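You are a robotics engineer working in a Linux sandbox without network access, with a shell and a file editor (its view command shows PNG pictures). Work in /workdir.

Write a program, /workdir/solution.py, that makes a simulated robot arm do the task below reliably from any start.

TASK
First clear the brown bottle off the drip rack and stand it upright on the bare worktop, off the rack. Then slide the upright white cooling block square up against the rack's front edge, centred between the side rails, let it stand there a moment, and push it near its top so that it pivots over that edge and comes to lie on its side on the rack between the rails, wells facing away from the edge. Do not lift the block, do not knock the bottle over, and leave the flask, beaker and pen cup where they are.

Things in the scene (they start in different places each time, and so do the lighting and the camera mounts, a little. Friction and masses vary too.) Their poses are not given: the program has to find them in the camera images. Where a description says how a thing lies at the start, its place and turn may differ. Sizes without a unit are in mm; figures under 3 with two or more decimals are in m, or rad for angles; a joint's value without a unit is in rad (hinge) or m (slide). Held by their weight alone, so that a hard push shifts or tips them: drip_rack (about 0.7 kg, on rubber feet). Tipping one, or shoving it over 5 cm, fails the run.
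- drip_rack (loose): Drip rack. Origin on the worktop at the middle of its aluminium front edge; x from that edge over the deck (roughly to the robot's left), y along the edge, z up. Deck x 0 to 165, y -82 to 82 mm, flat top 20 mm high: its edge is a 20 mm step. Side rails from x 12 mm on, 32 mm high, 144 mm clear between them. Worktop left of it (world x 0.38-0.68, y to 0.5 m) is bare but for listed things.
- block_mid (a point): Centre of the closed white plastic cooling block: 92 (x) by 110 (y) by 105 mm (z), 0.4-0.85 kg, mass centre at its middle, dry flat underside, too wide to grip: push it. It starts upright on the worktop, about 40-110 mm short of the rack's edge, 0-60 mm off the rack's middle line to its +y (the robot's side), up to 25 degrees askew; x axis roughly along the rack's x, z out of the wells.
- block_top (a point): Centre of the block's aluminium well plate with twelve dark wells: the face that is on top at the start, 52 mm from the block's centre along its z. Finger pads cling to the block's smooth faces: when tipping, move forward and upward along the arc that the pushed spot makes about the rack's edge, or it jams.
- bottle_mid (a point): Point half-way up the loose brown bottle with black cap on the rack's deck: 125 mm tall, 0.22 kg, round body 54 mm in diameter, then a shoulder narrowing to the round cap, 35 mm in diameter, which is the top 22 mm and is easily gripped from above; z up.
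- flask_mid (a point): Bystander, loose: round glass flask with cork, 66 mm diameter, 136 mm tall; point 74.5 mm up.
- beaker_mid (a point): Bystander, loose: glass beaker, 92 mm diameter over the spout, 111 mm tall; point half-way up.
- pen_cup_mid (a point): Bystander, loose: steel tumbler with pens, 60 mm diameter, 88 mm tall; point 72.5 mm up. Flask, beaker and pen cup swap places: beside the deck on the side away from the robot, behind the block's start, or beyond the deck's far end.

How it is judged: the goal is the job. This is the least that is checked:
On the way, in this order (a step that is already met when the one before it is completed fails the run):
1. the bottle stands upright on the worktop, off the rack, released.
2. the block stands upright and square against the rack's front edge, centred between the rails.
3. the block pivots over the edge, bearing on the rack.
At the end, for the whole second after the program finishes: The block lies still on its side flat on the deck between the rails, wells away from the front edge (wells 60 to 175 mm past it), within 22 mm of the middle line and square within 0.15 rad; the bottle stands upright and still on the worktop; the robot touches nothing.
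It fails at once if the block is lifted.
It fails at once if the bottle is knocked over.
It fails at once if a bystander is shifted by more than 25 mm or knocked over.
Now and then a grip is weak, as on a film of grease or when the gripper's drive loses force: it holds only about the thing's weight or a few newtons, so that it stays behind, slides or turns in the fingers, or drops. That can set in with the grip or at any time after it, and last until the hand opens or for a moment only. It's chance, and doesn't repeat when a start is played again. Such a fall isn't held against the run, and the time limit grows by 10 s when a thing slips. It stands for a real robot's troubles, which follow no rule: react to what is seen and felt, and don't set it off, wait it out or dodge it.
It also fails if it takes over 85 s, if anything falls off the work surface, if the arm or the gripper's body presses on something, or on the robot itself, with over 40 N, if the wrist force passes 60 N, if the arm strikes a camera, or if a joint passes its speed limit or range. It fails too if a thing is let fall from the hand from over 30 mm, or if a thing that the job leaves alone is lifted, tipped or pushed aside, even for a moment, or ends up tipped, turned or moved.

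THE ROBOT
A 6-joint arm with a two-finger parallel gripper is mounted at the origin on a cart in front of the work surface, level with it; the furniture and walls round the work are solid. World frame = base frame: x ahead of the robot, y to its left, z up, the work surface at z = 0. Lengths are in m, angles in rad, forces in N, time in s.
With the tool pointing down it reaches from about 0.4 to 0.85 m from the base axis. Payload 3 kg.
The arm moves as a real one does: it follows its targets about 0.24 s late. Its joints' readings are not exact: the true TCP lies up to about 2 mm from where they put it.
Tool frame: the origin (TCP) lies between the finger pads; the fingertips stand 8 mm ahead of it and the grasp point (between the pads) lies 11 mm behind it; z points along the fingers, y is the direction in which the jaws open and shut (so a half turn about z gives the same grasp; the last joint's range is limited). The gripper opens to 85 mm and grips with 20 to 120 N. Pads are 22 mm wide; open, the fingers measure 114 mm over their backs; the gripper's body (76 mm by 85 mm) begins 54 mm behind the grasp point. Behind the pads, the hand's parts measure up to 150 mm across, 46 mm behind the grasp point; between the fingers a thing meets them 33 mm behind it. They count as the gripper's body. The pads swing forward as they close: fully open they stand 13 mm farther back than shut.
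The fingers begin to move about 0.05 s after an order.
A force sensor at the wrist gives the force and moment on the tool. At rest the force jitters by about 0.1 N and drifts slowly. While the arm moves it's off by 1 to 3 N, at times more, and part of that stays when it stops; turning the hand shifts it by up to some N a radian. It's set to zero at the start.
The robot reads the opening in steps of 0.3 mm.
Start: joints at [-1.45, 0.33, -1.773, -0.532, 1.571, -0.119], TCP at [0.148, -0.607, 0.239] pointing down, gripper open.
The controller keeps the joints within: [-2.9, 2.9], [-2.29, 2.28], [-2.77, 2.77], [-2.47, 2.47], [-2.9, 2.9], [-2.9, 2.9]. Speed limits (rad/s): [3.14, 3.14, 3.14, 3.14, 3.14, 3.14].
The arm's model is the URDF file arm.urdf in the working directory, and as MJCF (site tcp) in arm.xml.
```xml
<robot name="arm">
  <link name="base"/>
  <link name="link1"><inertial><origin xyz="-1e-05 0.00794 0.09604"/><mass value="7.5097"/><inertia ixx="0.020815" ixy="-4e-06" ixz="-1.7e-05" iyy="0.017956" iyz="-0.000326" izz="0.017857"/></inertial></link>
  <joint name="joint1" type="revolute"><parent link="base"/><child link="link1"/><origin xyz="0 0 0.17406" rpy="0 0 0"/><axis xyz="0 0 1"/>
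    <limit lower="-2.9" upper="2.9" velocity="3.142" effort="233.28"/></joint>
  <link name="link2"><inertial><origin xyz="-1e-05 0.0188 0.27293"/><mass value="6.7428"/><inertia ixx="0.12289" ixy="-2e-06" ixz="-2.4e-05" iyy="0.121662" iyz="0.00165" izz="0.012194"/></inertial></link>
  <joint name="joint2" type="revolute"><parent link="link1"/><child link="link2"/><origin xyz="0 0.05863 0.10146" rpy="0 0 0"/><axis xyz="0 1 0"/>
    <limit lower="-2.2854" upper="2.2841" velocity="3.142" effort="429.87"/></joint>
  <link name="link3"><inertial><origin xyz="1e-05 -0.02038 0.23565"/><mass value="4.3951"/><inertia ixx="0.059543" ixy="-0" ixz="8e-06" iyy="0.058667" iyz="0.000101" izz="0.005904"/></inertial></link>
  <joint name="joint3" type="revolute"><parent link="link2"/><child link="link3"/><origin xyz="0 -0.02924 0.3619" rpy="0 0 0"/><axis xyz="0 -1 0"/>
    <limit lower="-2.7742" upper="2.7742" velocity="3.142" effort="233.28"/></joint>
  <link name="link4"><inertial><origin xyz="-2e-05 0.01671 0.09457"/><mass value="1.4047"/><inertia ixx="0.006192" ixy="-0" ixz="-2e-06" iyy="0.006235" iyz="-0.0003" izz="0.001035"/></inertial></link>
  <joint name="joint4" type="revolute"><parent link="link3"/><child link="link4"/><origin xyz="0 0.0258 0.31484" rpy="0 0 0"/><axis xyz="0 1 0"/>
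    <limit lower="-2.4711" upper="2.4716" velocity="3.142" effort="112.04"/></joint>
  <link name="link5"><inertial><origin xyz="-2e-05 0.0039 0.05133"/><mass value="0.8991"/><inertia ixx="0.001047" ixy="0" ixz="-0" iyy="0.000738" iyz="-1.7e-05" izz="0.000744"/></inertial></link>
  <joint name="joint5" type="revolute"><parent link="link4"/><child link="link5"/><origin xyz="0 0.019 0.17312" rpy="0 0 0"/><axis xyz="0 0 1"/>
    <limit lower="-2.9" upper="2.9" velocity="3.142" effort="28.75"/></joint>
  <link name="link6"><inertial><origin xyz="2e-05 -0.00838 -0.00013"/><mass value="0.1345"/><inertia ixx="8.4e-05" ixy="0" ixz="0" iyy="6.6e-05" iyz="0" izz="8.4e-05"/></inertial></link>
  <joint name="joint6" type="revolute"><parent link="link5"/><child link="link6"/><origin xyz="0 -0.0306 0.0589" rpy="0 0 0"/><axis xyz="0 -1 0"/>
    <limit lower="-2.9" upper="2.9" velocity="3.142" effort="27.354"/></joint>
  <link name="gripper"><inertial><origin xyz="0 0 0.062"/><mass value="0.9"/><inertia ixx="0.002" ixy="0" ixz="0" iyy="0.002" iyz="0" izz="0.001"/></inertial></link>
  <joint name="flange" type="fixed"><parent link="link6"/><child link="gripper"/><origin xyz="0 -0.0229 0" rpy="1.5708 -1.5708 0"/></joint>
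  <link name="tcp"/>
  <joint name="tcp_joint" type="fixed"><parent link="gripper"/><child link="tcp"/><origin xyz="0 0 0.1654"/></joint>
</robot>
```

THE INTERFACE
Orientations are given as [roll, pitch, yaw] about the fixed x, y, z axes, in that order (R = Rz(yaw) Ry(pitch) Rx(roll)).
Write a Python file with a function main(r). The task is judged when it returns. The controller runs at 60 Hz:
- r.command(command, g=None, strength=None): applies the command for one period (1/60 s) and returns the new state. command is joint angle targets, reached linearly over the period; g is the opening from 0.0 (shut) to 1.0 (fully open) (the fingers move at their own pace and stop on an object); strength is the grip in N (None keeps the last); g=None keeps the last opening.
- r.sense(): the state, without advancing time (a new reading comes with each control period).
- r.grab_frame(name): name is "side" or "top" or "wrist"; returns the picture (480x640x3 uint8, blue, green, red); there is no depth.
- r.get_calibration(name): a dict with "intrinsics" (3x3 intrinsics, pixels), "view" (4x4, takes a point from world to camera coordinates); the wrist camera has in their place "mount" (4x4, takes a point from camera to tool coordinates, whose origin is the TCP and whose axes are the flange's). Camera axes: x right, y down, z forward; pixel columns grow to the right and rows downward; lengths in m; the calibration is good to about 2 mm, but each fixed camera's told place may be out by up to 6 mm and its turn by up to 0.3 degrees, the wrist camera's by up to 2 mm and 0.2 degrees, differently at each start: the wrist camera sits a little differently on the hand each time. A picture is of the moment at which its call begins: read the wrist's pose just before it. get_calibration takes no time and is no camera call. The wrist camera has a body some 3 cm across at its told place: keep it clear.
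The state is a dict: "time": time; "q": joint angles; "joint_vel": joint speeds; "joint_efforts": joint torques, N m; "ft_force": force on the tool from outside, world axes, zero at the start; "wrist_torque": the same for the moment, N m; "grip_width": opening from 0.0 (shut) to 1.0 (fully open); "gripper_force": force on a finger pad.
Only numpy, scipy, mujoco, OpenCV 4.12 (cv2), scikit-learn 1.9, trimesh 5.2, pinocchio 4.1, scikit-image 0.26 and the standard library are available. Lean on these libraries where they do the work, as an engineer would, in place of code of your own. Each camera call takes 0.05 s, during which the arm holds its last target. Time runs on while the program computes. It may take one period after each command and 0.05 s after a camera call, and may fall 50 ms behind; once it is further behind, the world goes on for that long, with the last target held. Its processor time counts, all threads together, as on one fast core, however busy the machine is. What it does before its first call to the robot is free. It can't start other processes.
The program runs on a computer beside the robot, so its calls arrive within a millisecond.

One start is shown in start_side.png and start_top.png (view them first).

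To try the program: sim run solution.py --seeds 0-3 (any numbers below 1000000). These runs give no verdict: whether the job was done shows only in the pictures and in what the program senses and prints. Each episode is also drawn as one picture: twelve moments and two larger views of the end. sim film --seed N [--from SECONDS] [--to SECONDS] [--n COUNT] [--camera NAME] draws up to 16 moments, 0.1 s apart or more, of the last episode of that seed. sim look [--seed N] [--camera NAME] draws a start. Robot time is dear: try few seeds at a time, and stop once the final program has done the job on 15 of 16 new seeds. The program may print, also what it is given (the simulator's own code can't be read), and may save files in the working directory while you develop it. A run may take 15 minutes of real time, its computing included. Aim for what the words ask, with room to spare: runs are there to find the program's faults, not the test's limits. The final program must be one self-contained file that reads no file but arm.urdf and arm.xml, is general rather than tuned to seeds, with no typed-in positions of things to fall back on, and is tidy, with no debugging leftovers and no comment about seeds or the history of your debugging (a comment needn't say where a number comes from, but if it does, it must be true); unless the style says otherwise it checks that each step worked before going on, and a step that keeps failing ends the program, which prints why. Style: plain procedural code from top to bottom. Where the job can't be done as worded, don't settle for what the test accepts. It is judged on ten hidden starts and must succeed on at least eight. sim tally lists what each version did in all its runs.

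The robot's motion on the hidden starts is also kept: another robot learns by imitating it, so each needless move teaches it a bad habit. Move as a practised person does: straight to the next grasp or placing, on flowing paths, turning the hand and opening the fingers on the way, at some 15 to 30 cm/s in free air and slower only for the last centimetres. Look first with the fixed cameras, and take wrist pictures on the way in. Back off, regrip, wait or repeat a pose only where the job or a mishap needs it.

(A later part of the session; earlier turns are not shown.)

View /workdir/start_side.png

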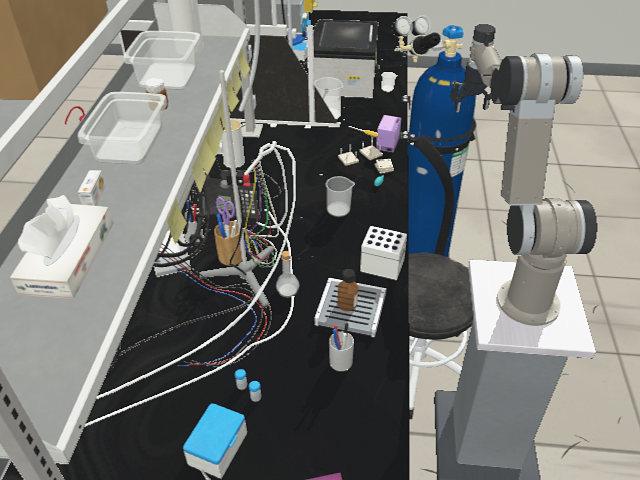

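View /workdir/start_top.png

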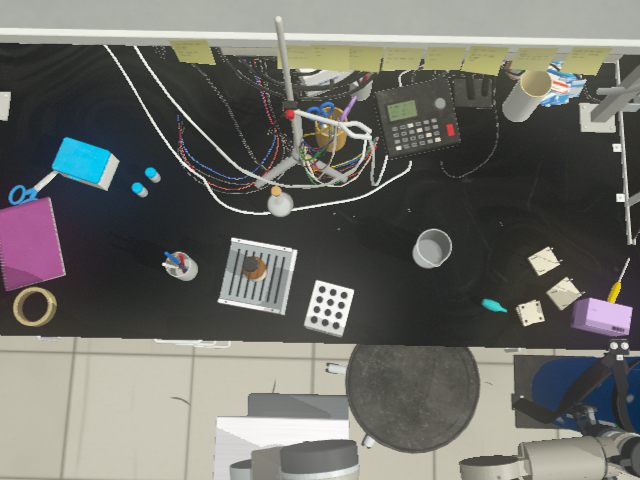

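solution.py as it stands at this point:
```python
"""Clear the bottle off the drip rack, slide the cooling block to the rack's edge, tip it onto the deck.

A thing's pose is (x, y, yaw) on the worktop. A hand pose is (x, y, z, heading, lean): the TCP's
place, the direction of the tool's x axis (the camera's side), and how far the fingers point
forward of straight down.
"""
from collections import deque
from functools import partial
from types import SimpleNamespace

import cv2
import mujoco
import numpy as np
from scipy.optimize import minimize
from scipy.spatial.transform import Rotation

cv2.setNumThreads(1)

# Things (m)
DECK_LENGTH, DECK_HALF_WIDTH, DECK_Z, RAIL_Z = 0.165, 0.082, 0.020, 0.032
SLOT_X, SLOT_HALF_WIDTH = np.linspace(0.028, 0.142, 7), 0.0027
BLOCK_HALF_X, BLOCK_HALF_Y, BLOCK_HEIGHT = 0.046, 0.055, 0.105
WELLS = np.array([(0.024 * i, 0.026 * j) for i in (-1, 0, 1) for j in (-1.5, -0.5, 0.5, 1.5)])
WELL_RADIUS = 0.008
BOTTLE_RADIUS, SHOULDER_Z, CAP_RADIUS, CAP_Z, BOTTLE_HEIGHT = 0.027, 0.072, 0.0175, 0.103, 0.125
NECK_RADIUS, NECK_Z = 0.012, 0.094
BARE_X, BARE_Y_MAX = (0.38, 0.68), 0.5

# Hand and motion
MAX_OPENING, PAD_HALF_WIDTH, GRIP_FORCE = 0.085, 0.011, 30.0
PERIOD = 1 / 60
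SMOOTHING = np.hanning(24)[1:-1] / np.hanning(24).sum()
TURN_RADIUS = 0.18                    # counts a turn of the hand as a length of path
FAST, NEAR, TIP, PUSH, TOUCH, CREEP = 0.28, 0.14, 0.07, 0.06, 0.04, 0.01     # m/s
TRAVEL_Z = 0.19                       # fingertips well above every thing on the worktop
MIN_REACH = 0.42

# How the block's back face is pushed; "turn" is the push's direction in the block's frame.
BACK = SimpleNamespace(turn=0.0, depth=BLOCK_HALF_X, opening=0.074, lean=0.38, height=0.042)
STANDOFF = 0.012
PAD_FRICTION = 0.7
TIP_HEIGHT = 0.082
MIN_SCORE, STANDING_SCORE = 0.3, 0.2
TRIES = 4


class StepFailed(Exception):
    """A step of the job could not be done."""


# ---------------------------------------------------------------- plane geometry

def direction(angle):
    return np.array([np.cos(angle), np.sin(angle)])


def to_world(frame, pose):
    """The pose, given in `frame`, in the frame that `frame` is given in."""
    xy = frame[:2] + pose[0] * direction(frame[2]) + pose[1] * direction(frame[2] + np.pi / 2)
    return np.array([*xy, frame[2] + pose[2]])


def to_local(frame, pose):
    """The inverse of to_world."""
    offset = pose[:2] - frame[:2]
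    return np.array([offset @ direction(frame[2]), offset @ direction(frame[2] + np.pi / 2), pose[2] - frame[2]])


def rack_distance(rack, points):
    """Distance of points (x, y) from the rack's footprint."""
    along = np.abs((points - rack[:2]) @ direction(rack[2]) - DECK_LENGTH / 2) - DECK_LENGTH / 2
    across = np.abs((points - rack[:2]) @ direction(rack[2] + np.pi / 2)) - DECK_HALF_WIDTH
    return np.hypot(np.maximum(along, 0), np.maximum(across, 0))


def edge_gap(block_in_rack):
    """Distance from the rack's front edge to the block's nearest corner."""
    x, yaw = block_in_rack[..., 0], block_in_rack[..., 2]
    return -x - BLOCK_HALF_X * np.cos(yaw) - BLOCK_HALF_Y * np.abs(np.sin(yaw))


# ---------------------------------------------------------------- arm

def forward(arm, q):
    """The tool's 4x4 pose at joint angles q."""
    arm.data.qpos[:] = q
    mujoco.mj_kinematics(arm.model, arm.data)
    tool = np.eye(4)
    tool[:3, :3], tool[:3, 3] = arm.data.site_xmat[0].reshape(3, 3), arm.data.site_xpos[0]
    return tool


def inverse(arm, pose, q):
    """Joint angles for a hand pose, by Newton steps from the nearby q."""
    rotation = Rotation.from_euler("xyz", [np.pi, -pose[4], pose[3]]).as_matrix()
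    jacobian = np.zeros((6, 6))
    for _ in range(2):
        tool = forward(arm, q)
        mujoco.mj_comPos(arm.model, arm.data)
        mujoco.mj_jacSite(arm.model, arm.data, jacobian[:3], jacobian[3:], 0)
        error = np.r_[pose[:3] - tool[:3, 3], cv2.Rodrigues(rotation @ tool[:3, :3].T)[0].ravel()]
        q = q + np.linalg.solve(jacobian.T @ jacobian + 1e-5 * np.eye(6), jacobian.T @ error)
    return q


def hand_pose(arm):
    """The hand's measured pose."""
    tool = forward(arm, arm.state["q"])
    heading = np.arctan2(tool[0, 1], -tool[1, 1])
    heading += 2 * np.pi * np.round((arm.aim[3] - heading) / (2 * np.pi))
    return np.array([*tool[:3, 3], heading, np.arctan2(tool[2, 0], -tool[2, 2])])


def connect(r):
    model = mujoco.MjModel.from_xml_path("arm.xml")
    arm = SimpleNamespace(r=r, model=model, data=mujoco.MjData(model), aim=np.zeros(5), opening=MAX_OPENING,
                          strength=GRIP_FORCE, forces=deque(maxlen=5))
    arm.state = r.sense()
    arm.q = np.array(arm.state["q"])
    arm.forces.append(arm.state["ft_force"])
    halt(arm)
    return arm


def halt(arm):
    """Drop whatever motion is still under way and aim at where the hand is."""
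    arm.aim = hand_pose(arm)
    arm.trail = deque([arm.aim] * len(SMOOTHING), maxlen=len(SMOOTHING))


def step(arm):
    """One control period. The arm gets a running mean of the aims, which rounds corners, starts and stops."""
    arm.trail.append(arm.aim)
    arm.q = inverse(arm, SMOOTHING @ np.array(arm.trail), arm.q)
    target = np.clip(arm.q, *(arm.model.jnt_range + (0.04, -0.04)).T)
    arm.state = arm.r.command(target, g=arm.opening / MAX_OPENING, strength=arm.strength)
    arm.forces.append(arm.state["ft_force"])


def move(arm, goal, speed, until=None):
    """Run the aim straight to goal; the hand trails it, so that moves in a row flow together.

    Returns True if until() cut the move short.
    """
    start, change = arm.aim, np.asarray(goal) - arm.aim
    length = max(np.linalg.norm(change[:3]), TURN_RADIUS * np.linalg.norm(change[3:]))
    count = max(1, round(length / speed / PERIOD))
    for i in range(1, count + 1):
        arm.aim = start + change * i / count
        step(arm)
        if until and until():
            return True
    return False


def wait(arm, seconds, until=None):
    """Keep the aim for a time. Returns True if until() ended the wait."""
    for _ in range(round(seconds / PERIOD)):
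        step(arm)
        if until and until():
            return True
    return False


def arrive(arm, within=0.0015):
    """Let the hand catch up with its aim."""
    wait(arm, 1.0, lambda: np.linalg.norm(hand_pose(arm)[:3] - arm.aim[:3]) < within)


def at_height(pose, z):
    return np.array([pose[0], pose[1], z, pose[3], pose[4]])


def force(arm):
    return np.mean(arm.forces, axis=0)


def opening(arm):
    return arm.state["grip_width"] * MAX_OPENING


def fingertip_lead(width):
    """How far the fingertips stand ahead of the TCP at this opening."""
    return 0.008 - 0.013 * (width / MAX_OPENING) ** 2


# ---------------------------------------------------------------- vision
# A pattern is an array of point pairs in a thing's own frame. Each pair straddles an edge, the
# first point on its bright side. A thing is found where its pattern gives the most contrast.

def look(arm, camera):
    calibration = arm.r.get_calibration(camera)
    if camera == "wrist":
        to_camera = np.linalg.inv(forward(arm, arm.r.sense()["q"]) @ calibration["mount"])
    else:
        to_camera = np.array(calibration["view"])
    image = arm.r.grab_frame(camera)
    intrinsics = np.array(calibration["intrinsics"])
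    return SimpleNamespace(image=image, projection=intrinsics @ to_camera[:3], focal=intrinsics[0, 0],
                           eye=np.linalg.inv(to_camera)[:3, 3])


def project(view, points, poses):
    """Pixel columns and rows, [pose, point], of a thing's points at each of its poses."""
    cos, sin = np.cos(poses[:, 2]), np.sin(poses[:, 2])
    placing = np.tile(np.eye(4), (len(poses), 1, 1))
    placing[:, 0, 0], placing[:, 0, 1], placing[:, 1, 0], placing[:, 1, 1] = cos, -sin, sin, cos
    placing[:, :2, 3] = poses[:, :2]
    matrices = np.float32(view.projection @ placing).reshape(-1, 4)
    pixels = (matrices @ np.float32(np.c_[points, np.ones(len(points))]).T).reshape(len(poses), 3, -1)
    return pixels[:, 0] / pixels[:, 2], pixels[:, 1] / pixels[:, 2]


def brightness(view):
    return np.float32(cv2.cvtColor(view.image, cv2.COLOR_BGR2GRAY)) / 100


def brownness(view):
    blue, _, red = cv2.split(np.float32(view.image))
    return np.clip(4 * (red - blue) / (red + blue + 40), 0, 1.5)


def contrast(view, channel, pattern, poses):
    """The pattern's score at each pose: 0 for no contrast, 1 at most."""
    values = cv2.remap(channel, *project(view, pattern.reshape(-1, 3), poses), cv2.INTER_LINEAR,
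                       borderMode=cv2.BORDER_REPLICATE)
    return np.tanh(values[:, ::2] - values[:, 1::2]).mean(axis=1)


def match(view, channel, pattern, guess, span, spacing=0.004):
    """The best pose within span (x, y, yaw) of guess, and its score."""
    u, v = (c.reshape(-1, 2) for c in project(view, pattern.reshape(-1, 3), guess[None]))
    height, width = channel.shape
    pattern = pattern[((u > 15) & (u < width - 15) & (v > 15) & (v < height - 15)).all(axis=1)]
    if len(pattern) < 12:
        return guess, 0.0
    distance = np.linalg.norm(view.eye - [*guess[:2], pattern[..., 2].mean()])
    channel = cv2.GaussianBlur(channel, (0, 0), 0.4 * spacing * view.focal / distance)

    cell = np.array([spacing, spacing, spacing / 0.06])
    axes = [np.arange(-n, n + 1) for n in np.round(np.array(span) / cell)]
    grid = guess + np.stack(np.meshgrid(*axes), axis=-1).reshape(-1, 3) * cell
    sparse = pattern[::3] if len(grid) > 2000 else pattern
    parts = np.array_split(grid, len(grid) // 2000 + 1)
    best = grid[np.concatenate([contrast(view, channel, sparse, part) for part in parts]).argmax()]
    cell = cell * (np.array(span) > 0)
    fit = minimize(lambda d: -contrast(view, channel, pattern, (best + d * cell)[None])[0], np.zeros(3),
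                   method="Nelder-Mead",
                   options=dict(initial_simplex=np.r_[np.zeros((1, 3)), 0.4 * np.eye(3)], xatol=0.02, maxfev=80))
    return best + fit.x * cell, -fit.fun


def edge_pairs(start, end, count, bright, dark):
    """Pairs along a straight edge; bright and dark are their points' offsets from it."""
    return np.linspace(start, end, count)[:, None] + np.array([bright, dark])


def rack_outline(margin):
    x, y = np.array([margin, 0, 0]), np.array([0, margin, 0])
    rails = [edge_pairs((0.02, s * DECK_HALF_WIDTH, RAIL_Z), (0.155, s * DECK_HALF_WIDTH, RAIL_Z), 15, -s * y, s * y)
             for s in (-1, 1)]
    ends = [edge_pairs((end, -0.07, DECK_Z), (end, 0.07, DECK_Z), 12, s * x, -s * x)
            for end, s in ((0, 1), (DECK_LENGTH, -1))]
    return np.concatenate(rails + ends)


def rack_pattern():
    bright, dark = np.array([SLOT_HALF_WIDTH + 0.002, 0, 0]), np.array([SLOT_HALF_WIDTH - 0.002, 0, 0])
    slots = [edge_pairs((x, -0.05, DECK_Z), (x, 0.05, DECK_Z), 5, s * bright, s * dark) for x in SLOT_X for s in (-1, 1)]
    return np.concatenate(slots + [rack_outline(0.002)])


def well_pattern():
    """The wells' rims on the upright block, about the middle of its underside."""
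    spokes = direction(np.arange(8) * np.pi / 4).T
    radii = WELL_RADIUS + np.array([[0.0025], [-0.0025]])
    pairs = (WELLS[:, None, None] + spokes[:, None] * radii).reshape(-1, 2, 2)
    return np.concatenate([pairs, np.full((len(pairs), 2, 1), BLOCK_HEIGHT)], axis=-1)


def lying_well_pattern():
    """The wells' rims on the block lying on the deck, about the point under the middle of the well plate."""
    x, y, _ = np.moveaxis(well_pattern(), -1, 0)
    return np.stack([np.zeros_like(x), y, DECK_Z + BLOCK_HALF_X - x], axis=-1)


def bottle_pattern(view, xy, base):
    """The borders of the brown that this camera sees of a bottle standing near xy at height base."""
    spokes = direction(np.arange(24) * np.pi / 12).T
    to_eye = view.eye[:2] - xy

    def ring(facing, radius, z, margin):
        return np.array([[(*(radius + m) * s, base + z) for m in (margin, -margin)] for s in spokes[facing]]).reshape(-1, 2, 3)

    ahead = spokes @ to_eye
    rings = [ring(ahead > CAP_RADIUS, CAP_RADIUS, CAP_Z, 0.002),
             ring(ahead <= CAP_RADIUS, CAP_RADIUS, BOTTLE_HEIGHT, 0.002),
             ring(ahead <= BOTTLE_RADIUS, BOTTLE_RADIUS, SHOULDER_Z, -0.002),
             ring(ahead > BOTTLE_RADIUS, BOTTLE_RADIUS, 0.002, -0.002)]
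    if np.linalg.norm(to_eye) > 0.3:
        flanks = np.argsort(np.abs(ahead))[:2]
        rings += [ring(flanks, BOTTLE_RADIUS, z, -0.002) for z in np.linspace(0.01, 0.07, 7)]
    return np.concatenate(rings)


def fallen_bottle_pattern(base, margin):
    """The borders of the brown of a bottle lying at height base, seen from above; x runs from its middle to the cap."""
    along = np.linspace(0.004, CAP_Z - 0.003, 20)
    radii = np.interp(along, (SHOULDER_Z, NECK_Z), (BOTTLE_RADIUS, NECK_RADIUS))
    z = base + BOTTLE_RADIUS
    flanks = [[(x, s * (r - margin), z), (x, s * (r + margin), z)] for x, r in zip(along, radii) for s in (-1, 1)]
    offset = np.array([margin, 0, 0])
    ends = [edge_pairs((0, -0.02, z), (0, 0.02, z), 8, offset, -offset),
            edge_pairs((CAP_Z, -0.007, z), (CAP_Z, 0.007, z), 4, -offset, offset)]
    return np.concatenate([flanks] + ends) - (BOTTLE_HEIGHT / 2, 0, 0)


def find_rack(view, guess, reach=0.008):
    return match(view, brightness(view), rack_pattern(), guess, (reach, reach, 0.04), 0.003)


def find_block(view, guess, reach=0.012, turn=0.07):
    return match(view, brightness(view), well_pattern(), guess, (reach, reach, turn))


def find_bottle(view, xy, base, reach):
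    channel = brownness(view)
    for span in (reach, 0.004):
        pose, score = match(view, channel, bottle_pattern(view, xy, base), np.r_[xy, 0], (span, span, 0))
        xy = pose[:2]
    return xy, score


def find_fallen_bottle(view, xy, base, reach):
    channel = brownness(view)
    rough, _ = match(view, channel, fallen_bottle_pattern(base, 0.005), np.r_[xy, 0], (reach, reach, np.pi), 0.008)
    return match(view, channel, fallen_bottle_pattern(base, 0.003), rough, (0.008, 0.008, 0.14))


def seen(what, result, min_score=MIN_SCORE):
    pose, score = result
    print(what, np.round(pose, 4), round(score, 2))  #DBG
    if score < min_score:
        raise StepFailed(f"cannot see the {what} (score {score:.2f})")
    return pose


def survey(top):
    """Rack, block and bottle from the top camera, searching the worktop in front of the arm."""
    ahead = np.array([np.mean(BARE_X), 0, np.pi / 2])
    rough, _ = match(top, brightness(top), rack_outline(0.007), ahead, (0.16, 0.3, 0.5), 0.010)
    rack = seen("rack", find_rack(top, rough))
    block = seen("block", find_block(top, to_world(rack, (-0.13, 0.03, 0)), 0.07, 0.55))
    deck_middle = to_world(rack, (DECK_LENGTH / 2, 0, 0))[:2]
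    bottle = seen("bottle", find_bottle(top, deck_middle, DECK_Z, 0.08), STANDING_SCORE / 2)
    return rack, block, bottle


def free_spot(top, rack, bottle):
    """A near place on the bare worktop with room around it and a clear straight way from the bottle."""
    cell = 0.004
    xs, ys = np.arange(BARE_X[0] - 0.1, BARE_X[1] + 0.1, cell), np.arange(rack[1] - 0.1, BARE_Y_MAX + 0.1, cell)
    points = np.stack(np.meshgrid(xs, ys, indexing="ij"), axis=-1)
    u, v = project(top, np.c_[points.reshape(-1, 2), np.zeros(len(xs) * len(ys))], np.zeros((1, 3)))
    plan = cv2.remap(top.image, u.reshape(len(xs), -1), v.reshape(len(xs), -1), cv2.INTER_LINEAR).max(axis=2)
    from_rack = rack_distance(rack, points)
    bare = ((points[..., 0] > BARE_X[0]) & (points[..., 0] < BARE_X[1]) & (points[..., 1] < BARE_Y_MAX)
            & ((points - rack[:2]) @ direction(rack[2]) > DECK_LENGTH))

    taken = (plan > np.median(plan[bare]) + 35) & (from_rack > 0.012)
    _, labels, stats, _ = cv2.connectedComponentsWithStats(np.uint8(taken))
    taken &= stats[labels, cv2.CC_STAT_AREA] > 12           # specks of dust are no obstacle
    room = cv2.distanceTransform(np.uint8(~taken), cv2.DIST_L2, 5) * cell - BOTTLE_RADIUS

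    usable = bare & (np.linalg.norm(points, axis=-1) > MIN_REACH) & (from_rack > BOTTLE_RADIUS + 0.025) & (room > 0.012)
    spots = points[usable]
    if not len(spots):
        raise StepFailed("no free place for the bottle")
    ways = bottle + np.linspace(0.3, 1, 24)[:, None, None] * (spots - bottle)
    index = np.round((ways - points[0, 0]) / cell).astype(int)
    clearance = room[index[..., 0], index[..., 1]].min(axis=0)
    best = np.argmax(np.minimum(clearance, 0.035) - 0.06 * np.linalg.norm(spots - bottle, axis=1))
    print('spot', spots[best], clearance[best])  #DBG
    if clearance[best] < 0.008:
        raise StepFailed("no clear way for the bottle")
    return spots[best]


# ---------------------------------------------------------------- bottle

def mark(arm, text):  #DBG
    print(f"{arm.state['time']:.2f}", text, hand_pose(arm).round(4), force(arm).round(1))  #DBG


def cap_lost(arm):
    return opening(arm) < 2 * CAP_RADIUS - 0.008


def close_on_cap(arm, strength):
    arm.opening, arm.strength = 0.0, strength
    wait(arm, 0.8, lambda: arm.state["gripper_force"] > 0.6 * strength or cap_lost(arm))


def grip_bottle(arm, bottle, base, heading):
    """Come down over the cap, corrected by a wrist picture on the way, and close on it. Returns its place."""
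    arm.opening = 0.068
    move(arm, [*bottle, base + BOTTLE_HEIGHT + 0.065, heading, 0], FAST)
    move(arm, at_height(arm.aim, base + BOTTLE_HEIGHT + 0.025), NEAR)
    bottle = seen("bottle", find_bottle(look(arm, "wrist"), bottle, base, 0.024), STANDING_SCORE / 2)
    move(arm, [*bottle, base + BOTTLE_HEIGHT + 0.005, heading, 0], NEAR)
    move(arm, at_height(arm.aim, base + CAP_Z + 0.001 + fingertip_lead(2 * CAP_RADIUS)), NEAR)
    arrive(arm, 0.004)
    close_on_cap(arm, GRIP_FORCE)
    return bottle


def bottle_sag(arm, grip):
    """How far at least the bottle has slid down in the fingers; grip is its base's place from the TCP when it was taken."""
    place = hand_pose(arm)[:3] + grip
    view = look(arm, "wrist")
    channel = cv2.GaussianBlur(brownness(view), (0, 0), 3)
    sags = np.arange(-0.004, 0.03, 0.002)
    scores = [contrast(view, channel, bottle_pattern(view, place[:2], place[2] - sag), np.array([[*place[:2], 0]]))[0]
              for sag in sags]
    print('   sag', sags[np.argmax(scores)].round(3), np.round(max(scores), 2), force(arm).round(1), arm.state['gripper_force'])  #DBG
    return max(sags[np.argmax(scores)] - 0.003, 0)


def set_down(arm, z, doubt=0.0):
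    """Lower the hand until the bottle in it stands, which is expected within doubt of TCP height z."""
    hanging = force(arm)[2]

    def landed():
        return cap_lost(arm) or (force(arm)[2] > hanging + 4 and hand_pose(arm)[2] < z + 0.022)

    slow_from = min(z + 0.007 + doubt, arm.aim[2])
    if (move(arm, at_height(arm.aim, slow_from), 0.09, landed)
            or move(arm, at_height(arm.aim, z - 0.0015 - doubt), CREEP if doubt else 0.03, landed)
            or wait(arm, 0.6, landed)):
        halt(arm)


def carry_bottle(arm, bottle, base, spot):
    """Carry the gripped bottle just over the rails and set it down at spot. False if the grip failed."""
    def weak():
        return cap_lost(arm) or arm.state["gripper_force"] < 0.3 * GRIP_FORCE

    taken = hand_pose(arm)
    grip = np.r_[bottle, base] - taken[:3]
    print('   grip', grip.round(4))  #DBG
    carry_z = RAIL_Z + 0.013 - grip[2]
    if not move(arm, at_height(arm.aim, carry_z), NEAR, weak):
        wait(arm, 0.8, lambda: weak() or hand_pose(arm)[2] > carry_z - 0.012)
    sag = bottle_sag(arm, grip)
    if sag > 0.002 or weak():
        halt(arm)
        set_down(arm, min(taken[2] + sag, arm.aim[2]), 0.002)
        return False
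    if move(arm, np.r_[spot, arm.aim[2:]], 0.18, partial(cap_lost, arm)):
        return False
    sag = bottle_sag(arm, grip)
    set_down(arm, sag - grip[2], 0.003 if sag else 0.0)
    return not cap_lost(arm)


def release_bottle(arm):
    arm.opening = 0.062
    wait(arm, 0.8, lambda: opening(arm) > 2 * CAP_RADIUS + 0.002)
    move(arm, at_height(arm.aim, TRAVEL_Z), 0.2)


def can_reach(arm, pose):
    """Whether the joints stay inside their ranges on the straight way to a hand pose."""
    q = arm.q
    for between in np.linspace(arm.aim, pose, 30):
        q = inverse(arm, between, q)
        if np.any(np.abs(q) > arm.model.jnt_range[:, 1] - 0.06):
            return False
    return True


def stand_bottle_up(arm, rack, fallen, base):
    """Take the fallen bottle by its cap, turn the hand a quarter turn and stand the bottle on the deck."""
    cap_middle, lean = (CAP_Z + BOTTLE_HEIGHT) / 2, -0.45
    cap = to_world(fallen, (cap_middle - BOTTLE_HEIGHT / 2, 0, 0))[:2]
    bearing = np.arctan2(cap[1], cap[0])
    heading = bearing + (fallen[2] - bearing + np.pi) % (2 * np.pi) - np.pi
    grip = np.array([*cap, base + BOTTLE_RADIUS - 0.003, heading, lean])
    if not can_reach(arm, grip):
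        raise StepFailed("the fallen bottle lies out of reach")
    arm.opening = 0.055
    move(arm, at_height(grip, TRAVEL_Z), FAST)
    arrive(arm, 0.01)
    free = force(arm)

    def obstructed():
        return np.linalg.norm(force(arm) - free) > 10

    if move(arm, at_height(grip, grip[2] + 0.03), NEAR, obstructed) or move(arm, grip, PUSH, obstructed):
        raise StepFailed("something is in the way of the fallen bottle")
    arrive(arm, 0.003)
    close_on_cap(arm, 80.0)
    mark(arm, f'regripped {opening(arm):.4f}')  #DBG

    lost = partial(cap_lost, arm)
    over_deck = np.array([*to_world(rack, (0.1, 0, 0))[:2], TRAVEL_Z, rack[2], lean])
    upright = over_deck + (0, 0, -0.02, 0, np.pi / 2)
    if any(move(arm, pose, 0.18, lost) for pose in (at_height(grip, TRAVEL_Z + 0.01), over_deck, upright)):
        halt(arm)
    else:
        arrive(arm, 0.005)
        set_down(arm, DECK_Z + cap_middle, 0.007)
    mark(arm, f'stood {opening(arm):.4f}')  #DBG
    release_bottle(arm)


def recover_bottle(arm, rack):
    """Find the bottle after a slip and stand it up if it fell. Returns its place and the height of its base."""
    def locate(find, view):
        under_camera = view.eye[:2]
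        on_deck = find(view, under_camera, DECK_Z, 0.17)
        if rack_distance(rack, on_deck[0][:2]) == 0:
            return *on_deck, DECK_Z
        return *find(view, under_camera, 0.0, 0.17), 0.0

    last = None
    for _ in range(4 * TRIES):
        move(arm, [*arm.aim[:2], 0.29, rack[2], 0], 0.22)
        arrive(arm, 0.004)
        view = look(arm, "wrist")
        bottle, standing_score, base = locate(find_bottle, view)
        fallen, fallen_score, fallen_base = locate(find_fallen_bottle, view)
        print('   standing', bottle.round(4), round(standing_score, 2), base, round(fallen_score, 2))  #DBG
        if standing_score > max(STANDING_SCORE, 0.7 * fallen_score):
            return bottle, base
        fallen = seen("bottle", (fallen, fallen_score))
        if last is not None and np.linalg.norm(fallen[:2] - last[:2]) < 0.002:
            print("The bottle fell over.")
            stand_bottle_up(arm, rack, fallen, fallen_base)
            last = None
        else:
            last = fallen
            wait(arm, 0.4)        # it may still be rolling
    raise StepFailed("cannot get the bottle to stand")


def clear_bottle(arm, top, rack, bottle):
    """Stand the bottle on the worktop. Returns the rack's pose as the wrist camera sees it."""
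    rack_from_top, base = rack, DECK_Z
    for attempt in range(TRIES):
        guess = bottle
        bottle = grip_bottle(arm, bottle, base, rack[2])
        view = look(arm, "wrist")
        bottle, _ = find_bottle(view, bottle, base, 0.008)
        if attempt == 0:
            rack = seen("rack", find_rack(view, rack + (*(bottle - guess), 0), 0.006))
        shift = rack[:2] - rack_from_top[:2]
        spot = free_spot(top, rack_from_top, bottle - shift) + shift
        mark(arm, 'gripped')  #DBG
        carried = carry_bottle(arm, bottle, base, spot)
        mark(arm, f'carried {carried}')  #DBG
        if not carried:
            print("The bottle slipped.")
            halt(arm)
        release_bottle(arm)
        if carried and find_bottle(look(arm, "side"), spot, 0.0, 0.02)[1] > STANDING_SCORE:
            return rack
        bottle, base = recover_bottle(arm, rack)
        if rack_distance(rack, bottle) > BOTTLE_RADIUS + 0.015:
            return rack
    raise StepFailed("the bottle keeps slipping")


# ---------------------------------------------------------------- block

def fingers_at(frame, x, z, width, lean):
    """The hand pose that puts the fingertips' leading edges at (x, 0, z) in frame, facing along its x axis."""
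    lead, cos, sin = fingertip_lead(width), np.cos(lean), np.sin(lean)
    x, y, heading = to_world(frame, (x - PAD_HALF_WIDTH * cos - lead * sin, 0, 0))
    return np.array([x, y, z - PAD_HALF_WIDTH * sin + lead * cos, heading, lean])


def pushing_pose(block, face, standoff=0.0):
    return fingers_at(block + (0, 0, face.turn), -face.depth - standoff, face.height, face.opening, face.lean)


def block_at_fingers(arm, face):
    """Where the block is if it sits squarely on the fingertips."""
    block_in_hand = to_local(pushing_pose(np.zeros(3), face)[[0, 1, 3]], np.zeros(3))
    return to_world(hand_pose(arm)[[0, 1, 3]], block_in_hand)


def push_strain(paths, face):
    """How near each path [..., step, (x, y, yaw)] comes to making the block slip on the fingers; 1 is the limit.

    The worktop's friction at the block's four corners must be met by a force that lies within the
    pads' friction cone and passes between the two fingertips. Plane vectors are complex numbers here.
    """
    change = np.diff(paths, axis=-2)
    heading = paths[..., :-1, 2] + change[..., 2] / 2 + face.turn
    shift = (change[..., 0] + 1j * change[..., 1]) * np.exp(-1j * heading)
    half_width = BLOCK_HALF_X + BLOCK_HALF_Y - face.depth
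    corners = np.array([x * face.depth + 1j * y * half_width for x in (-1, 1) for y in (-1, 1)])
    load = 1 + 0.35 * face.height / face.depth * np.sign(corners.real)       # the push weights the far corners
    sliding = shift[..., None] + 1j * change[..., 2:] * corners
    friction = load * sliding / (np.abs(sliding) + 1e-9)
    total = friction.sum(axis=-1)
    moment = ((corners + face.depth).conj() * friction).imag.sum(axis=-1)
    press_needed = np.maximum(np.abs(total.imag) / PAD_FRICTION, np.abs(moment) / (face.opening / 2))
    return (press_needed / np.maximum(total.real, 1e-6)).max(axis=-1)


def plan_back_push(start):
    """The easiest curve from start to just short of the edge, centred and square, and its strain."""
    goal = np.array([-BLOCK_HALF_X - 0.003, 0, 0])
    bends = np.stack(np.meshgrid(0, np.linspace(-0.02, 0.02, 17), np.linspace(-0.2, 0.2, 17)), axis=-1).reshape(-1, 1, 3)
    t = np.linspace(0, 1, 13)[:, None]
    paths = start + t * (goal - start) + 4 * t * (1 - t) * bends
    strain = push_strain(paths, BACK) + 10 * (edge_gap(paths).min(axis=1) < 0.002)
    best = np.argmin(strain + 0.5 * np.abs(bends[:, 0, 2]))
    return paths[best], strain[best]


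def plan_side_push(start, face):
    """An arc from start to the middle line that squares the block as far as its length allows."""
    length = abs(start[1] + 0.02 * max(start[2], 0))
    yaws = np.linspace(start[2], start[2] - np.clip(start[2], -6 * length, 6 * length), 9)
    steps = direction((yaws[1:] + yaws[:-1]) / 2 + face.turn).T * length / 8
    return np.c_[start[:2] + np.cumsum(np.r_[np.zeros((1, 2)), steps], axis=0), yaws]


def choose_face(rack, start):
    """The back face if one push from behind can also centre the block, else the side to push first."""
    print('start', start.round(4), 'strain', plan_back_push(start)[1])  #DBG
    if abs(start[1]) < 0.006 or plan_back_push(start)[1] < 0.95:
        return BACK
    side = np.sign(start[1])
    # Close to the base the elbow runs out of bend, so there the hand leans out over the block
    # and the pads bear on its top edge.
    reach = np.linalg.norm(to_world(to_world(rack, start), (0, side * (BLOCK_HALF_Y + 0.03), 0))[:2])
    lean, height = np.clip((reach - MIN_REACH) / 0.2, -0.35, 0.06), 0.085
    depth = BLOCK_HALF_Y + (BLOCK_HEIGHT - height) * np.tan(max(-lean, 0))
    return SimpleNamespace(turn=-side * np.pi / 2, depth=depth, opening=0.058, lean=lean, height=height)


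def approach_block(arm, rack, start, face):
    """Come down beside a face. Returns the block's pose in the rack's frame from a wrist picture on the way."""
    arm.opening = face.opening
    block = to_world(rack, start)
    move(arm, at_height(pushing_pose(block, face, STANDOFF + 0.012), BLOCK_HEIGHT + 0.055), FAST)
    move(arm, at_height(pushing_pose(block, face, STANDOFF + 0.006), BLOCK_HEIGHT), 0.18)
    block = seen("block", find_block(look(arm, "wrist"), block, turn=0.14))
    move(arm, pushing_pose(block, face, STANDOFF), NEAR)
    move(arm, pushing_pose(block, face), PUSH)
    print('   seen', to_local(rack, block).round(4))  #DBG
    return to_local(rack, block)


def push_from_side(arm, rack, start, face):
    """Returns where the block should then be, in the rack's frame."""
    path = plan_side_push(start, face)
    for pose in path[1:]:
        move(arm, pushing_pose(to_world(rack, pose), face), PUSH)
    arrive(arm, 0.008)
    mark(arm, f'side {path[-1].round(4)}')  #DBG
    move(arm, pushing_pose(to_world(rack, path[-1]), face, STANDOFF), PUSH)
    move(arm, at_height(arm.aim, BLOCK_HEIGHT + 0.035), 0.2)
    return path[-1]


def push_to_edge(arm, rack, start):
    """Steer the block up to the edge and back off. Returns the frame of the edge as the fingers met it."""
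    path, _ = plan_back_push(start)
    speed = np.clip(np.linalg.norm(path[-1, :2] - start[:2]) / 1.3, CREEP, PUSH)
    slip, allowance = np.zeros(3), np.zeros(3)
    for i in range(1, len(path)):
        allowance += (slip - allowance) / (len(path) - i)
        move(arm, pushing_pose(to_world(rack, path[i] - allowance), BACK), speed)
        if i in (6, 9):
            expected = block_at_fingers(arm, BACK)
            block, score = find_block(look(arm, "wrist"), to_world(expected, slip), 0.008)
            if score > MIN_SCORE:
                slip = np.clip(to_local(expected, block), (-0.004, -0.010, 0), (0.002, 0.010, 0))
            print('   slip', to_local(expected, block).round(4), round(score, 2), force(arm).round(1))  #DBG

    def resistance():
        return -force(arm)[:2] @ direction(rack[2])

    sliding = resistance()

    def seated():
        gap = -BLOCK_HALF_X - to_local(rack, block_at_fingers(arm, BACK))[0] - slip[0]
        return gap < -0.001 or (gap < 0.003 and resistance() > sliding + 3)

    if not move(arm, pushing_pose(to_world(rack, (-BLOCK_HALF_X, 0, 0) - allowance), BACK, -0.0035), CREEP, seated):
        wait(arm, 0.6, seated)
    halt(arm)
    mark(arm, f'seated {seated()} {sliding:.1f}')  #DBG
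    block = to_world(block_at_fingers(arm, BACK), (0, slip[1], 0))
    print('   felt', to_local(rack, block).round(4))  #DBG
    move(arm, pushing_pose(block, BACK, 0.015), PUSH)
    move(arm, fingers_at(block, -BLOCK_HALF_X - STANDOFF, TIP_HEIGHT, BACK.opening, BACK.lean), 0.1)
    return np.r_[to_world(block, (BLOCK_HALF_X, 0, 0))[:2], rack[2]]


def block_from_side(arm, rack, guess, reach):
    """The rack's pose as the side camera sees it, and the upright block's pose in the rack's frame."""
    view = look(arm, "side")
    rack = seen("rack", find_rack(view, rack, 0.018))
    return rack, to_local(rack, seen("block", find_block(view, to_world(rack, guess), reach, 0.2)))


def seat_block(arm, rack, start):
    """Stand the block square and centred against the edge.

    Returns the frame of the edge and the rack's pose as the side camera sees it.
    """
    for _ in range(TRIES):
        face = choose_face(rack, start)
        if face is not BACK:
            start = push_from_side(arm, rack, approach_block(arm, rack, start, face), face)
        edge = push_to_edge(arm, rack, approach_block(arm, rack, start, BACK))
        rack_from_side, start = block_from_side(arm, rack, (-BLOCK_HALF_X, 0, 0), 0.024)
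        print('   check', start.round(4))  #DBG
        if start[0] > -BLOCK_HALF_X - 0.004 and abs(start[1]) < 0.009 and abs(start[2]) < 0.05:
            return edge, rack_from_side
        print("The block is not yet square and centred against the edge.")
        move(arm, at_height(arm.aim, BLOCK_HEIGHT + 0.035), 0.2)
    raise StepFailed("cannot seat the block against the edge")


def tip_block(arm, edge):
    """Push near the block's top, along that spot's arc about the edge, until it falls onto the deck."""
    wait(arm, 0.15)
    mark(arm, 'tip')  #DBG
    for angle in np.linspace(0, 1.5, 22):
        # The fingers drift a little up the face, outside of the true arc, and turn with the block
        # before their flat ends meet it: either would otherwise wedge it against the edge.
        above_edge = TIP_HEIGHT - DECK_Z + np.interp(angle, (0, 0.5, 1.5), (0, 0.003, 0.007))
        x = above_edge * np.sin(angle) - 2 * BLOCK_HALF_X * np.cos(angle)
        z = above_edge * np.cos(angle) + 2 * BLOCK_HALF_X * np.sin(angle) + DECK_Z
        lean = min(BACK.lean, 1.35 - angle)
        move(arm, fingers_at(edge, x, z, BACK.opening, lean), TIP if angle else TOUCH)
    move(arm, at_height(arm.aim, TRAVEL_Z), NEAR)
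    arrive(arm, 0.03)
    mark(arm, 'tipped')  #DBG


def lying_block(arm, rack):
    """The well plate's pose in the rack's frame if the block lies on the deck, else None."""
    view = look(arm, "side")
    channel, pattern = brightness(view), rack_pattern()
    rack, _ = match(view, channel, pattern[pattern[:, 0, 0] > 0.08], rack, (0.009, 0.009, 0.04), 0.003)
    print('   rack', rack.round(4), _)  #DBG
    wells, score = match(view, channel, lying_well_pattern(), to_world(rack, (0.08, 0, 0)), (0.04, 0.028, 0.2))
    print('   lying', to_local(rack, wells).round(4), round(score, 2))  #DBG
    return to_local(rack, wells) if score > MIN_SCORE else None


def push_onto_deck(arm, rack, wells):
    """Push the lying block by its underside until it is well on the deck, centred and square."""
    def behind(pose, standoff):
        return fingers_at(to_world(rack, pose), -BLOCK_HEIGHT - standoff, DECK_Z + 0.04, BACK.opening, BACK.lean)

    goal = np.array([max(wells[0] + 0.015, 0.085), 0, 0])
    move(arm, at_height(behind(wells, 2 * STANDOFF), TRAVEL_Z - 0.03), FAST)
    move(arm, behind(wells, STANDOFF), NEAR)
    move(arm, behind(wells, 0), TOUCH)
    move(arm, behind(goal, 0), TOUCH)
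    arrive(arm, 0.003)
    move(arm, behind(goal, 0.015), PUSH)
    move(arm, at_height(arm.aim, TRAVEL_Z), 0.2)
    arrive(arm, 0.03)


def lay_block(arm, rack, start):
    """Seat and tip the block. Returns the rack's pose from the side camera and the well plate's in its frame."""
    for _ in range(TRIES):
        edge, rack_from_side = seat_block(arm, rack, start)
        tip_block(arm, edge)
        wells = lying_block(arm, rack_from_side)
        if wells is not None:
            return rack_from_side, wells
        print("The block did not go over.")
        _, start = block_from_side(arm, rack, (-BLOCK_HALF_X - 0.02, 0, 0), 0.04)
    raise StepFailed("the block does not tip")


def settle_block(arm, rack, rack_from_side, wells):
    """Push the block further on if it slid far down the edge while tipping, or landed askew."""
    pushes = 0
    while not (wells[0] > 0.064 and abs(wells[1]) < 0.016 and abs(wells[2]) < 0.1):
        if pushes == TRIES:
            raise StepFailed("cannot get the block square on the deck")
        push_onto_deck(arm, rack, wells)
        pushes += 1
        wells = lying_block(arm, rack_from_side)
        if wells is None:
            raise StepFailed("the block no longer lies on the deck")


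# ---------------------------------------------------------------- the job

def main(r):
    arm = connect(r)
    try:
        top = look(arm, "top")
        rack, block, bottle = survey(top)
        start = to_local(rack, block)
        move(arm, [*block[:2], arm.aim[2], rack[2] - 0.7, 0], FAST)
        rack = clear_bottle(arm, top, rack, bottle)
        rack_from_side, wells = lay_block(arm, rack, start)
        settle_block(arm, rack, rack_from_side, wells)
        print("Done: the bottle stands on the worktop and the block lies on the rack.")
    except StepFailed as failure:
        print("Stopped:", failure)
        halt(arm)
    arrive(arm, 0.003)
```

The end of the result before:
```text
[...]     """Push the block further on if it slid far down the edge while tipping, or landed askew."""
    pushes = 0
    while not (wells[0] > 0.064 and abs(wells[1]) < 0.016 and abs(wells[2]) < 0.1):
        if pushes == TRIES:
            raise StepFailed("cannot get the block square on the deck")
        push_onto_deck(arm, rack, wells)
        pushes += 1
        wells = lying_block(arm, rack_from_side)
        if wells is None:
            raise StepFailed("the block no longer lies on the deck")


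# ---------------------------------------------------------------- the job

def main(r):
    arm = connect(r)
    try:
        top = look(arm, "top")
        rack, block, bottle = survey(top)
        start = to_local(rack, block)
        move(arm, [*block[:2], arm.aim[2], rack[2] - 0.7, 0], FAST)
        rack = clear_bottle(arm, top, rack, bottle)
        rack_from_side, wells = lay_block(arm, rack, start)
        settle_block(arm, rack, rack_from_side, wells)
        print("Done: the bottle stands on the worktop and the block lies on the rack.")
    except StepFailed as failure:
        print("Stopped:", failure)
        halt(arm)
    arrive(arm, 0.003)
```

```bash
cd /workdir; cp solution.py solution_dbg.py; python - <<'E'
import re
s=''.join(l for l in open('solution.py') if '#DBG' not in l)
def rep(a,b,n=1):
    global s
    assert s.count(a)==n,a
    s=s.replace(a,b)
rep("find_rack(view, rack, 0.018)","find_rack(view, rack, 0.024)")
rep("spot, 0.0, 0.02)","spot, 0.0, 0.028)")
rep("def arrive(arm, within=0.0015):","def arrive(arm, within):")
rep("""        return np.array([[(*(radius + m) * s, base + z) for m in (margin, -margin)] for s in spokes[facing]]).reshape(-1, 2, 3)
""","""        pairs = [[(*(radius + m) * spoke, base + z) for m in (margin, -margin)] for spoke in spokes[facing]]
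        return np.reshape(pairs, (-1, 2, 3))
""")
rep("""    slots = [edge_pairs((x, -0.05, DECK_Z), (x, 0.05, DECK_Z), 5, s * bright, s * dark) for x in SLOT_X for s in (-1, 1)]""",
"""    slots = [edge_pairs((x, -0.05, DECK_Z), (x, 0.05, DECK_Z), 5, s * bright, s * dark)
             for x in SLOT_X for s in (-1, 1)]""")
rep("""    bends = np.stack(np.meshgrid(0, np.linspace(-0.02, 0.02, 17), np.linspace(-0.2, 0.2, 17)), axis=-1).reshape(-1, 1, 3)
""","""    bends = np.array([[(0, y, yaw)] for y in np.linspace(-0.02, 0.02, 17) for yaw in np.linspace(-0.2, 0.2, 17)])
""")
rep("""    usable = bare & (np.linalg.norm(points, axis=-1) > MIN_REACH) & (from_rack > BOTTLE_RADIUS + 0.025) & (room > 0.012)
    spots = points[usable]
""","""    in_reach = np.linalg.norm(points, axis=-1) > MIN_REACH
    spots = points[bare & in_reach & (from_rack > BOTTLE_RADIUS + 0.025) & (room > 0.012)]
""")
rep("""    length = abs(start[1] + 0.02 * max(start[2], 0))
""","""    length = abs(start[1] + 0.02 * max(start[2], 0))       # a block left askew drifts as it is squared later
""")
rep('''    """Returns where the block should then be, in the rack's frame."""''','''    """Push the block to the middle line and rise clear. Returns where it should then be, in the rack's frame."""''')
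rep('''"""Steer the block up to the edge and back off. Returns the frame of the edge as the fingers met it."""''',
'''"""Steer the block up to the edge, back off and rise to tipping height. Returns the edge's frame as felt.

    Wrist pictures on the way show how the block has slipped on the fingers, and the rest of the
    path allows for it.
    """''')
rep("def seen(what, result, min_score=MIN_SCORE):\n",'def seen(what, result, min_score=MIN_SCORE):\n    """The pose from a (pose, score) result; the step fails if the score is poor."""\n')
rep("""        move(arm, [*block[:2], arm.aim[2], rack[2] - 0.7, 0], FAST)
""","""        # Going by way of the block keeps the hand away from the base; it turns as it goes.
        move(arm, [*block[:2], arm.aim[2], rack[2] - 0.7, 0], FAST)
""")
rep("""        settle_block(arm, rack, rack_from_side, wells)
        print("Done: the bottle stands on the worktop and the block lies on the rack.")
""","""        wells = settle_block(arm, rack, rack_from_side, wells)
        print(f"Done: the bottle stands on the worktop; the block's wells are {1000 * wells[0]:.0f} mm past the edge, "
              f"{1000 * wells[1]:.0f} mm off the middle line and {wells[2]:.2f} rad askew.")
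""")
rep('''or landed askew."""''','''or landed askew. Returns the wells' pose."""''')
rep('''"""Push the block further on if it slid far down the edge while tipping, or landed askew.''','''"""Push the block further on if it landed short or askew.''')
rep("""        push_onto_deck(arm, rack, wells)
        pushes""","""        print("The block needs a push to lie well on the deck.")
        push_onto_deck(arm, rack, wells)
        pushes""")
rep("""            raise StepFailed("the block no longer lies on the deck")
""","""            raise StepFailed("the block no longer lies on the deck")
    return wells
""")
s=re.sub(r'\n{4,}','\n\n\n',s)
s=s.replace("bottle\n\n\ndef cap_lost","bottle\n\ndef cap_lost")
open('solution.py','w').write(s)
E
awk 'length>120{print FILENAME": "FNR}' solution.py; sed -n '/^def find_rack/,/^def stand_bottle_up/p' solution.py; sim run solution.py --seeds 200-205
```

```text
solution.py: 415
def find_rack(view, guess, reach=0.008):
    return match(view, brightness(view), rack_pattern(), guess, (reach, reach, 0.04), 0.003)


def find_block(view, guess, reach=0.012, turn=0.07):
    return match(view, brightness(view), well_pattern(), guess, (reach, reach, turn))


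def find_bottle(view, xy, base, reach):
    channel = brownness(view)
    for span in (reach, 0.004):
        pose, score = match(view, channel, bottle_pattern(view, xy, base), np.r_[xy, 0], (span, span, 0))
        xy = pose[:2]
    return xy, score


def find_fallen_bottle(view, xy, base, reach):
    channel = brownness(view)
    rough, _ = match(view, channel, fallen_bottle_pattern(base, 0.005), np.r_[xy, 0], (reach, reach, np.pi), 0.008)
    return match(view, channel, fallen_bottle_pattern(base, 0.003), rough, (0.008, 0.008, 0.14))


def seen(what, result, min_score=MIN_SCORE):
    """The pose from a (pose, score) result; the step fails if the score is poor."""
    pose, score = result
    if score < min_score:
        raise StepFailed(f"cannot see the {what} (score {score:.2f})")
    return pose


def survey(top):
    """Rack, block and bottle from the top camera, searching the worktop in front of the arm."""
    ahead = np.array([np.mean(BARE_X), 0, np.pi / 2])
    rough, _ = match(top, brightness(top), rack_outline(0.007), ahead, (0.16, 0.3, 0.5), 0.010)
    rack = seen("rack", find_rack(top, rough))
    block = seen("block", find_block(top, to_world(rack, (-0.13, 0.03, 0)), 0.07, 0.55))
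    deck_middle = to_world(rack, (DECK_LENGTH / 2, 0, 0))[:2]
    bottle = seen("bottle", find_bottle(top, deck_middle, DECK_Z, 0.08), STANDING_SCORE / 2)
    return rack, block, bottle


def free_spot(top, rack, bottle):
    """A near place on the bare worktop with room around it and a clear straight way from the bottle."""
    cell = 0.004
    xs, ys = np.arange(BARE_X[0] - 0.1, BARE_X[1] + 0.1, cell), np.arange(rack[1] - 0.1, BARE_Y_MAX + 0.1, cell)
    points = np.stack(np.meshgrid(xs, ys, indexing="ij"), axis=-1)
    u, v = project(top, np.c_[points.reshape(-1, 2), np.zeros(len(xs) * len(ys))], np.zeros((1, 3)))
    plan = cv2.remap(top.image, u.reshape(len(xs), -1), v.reshape(len(xs), -1), cv2.INTER_LINEAR).max(axis=2)
    from_rack = rack_distance(rack, points)
    bare = ((points[..., 0] > BARE_X[0]) & (points[..., 0] < BARE_X[1]) & (points[..., 1] < BARE_Y_MAX)
            & ((points - rack[:2]) @ direction(rack[2]) > DECK_LENGTH))

    taken = (plan > np.median(plan[bare]) + 35) & (from_rack > 0.012)
    _, labels, stats, _ = cv2.connectedComponentsWithStats(np.uint8(taken))
    taken &= stats[labels, cv2.CC_STAT_AREA] > 12           # specks of dust are no obstacle
    room = cv2.distanceTransform(np.uint8(~taken), cv2.DIST_L2, 5) * cell - BOTTLE_RADIUS

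    in_reach = np.linalg.norm(points, axis=-1) > MIN_REACH
    spots = points[bare & in_reach & (from_rack > BOTTLE_RADIUS + 0.025) & (room > 0.012)]
    if not len(spots):
        raise StepFailed("no free place for the bottle")
    ways = bottle + np.linspace(0.3, 1, 24)[:, None, None] * (spots - bottle)
    index = np.round((ways - points[0, 0]) / cell).astype(int)
    clearance = room[index[..., 0], index[..., 1]].min(axis=0)
    best = np.argmax(np.minimum(clearance, 0.035) - 0.06 * np.linalg.norm(spots - bottle, axis=1))
    if clearance[best] < 0.008:
        raise StepFailed("no clear way for the bottle")
    return spots[best]


# ---------------------------------------------------------------- bottle

def cap_lost(arm):
    return opening(arm) < 2 * CAP_RADIUS - 0.008


def close_on_cap(arm, strength):
    arm.opening, arm.strength = 0.0, strength
    wait(arm, 0.8, lambda: arm.state["gripper_force"] > 0.6 * strength or cap_lost(arm))


def grip_bottle(arm, bottle, base, heading):
    """Come down over the cap, corrected by a wrist picture on the way, and close on it. Returns its place."""
    arm.opening = 0.068
    move(arm, [*bottle, base + BOTTLE_HEIGHT + 0.065, heading, 0], FAST)
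    move(arm, at_height(arm.aim, base + BOTTLE_HEIGHT + 0.025), NEAR)
    bottle = seen("bottle", find_bottle(look(arm, "wrist"), bottle, base, 0.024), STANDING_SCORE / 2)
    move(arm, [*bottle, base + BOTTLE_HEIGHT + 0.005, heading, 0], NEAR)
    move(arm, at_height(arm.aim, base + CAP_Z + 0.001 + fingertip_lead(2 * CAP_RADIUS)), NEAR)
    arrive(arm, 0.004)
    close_on_cap(arm, GRIP_FORCE)
    return bottle


def bottle_sag(arm, grip):
    """How far at least the bottle has slid down in the fingers; grip is its base's place from the TCP when it was taken."""
    place = hand_pose(arm)[:3] + grip
    view = look(arm, "wrist")
    channel = cv2.GaussianBlur(brownness(view), (0, 0), 3)
    sags = np.arange(-0.004, 0.03, 0.002)
    scores = [contrast(view, channel, bottle_pattern(view, place[:2], place[2] - sag), np.array([[*place[:2], 0]]))[0]
              for sag in sags]
    return max(sags[np.argmax(scores)] - 0.003, 0)


def set_down(arm, z, doubt=0.0):
    """Lower the hand until the bottle in it stands, which is expected within doubt of TCP height z."""
    hanging = force(arm)[2]

    def landed():
        return cap_lost(arm) or (force(arm)[2] > hanging + 4 and hand_pose(arm)[2] < z + 0.022)

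    slow_from = min(z + 0.007 + doubt, arm.aim[2])
    if (move(arm, at_height(arm.aim, slow_from), 0.09, landed)
            or move(arm, at_height(arm.aim, z - 0.0015 - doubt), CREEP if doubt else 0.03, landed)
            or wait(arm, 0.6, landed)):
        halt(arm)


def carry_bottle(arm, bottle, base, spot):
    """Carry the gripped bottle just over the rails and set it down at spot. False if the grip failed."""
    def weak():
        return cap_lost(arm) or arm.state["gripper_force"] < 0.3 * GRIP_FORCE

    taken = hand_pose(arm)
    grip = np.r_[bottle, base] - taken[:3]
    carry_z = RAIL_Z + 0.013 - grip[2]
    if not move(arm, at_height(arm.aim, carry_z), NEAR, weak):
        wait(arm, 0.8, lambda: weak() or hand_pose(arm)[2] > carry_z - 0.012)
    sag = bottle_sag(arm, grip)
    if sag > 0.002 or weak():
        halt(arm)
        set_down(arm, min(taken[2] + sag, arm.aim[2]), 0.002)
        return False
    if move(arm, np.r_[spot, arm.aim[2:]], 0.18, partial(cap_lost, arm)):
        return False
    sag = bottle_sag(arm, grip)
    set_down(arm, sag - grip[2], 0.003 if sag else 0.0)
    return not cap_lost(arm)


def release_bottle(arm):
    arm.opening = 0.062
    wait(arm, 0.8, lambda: opening(arm) > 2 * CAP_RADIUS + 0.002)
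    move(arm, at_height(arm.aim, TRAVEL_Z), 0.2)


def can_reach(arm, pose):
    """Whether the joints stay inside their ranges on the straight way to a hand pose."""
    q = arm.q
    for between in np.linspace(arm.aim, pose, 30):
        q = inverse(arm, between, q)
        if np.any(np.abs(q) > arm.model.jnt_range[:, 1] - 0.06):
            return False
    return True


def stand_bottle_up(arm, rack, fallen, base):
seed 200: ran (19.35 s)
  peaks (forces smoothed over 0.04 s; joint_speed as a share of its limit): {'wrist_N': 12.52, 'joint_speed': 0.27}
  printed:
    Done: the bottle stands on the worktop; the block's wells are 68 mm past the edge, 3 mm off the middle line and 0.00 rad askew.
seed 201: ran (19.05 s)
  peaks (forces smoothed over 0.04 s; joint_speed as a share of its limit): {'wrist_N': 9.07, 'joint_speed': 0.26}
  printed:
    Done: the bottle stands on the worktop; the block's wells are 75 mm past the edge, 1 mm off the middle line and -0.03 rad askew.
seed 202: ran (22.05 s)
  peaks (forces smoothed over 0.04 s; joint_speed as a share of its limit): {'wrist_N': 9.11, 'joint_speed': 0.53}
  printed:
    Done: the bottle stands on the worktop; the block's wells are 71 mm past the edge, 3 mm off the middle line and 0.01 rad askew.
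seed 203: ran (19.2 s)
  peaks (forces smoothed over 0.04 s; joint_speed as a share of its limit): {'wrist_N': 12.01, 'joint_speed': 0.23}
  printed:
    Done: the bottle stands on the worktop; the block's wells are 66 mm past the edge, 8 mm off the middle line and 0.01 rad askew.
seed 204: ran (19.68 s)
  peaks (forces smoothed over 0.04 s; joint_speed as a share of its limit): {'wrist_N': 9.61, 'joint_speed': 0.23}
  printed:
    Done: the bottle stands on the worktop; the block's wells are 73 mm past the edge, 4 mm off the middle line and -0.01 rad askew.
seed 205: ran (18.72 s)
  peaks (forces smoothed over 0.04 s; joint_speed as a share of its limit): {'wrist_N': 14.77, 'joint_speed': 0.26}
  printed:
    Done: the bottle stands on the worktop; the block's wells are 74 mm past the edge, 2 mm off the middle line and -0.00 rad askew.
seed 200 drawn, picture: /workdir/pics/film_37_200.png
seed 201 drawn, picture: /workdir/pics/film_37_201.png
seed 202 drawn, picture: /workdir/pics/film_37_202.png
seed 203 drawn, picture: /workdir/pics/film_37_203.png
seed 204 drawn, picture: /workdir/pics/film_37_204.png
seed 205 drawn, picture: /workdir/pics/film_37_205.png
6 run
```

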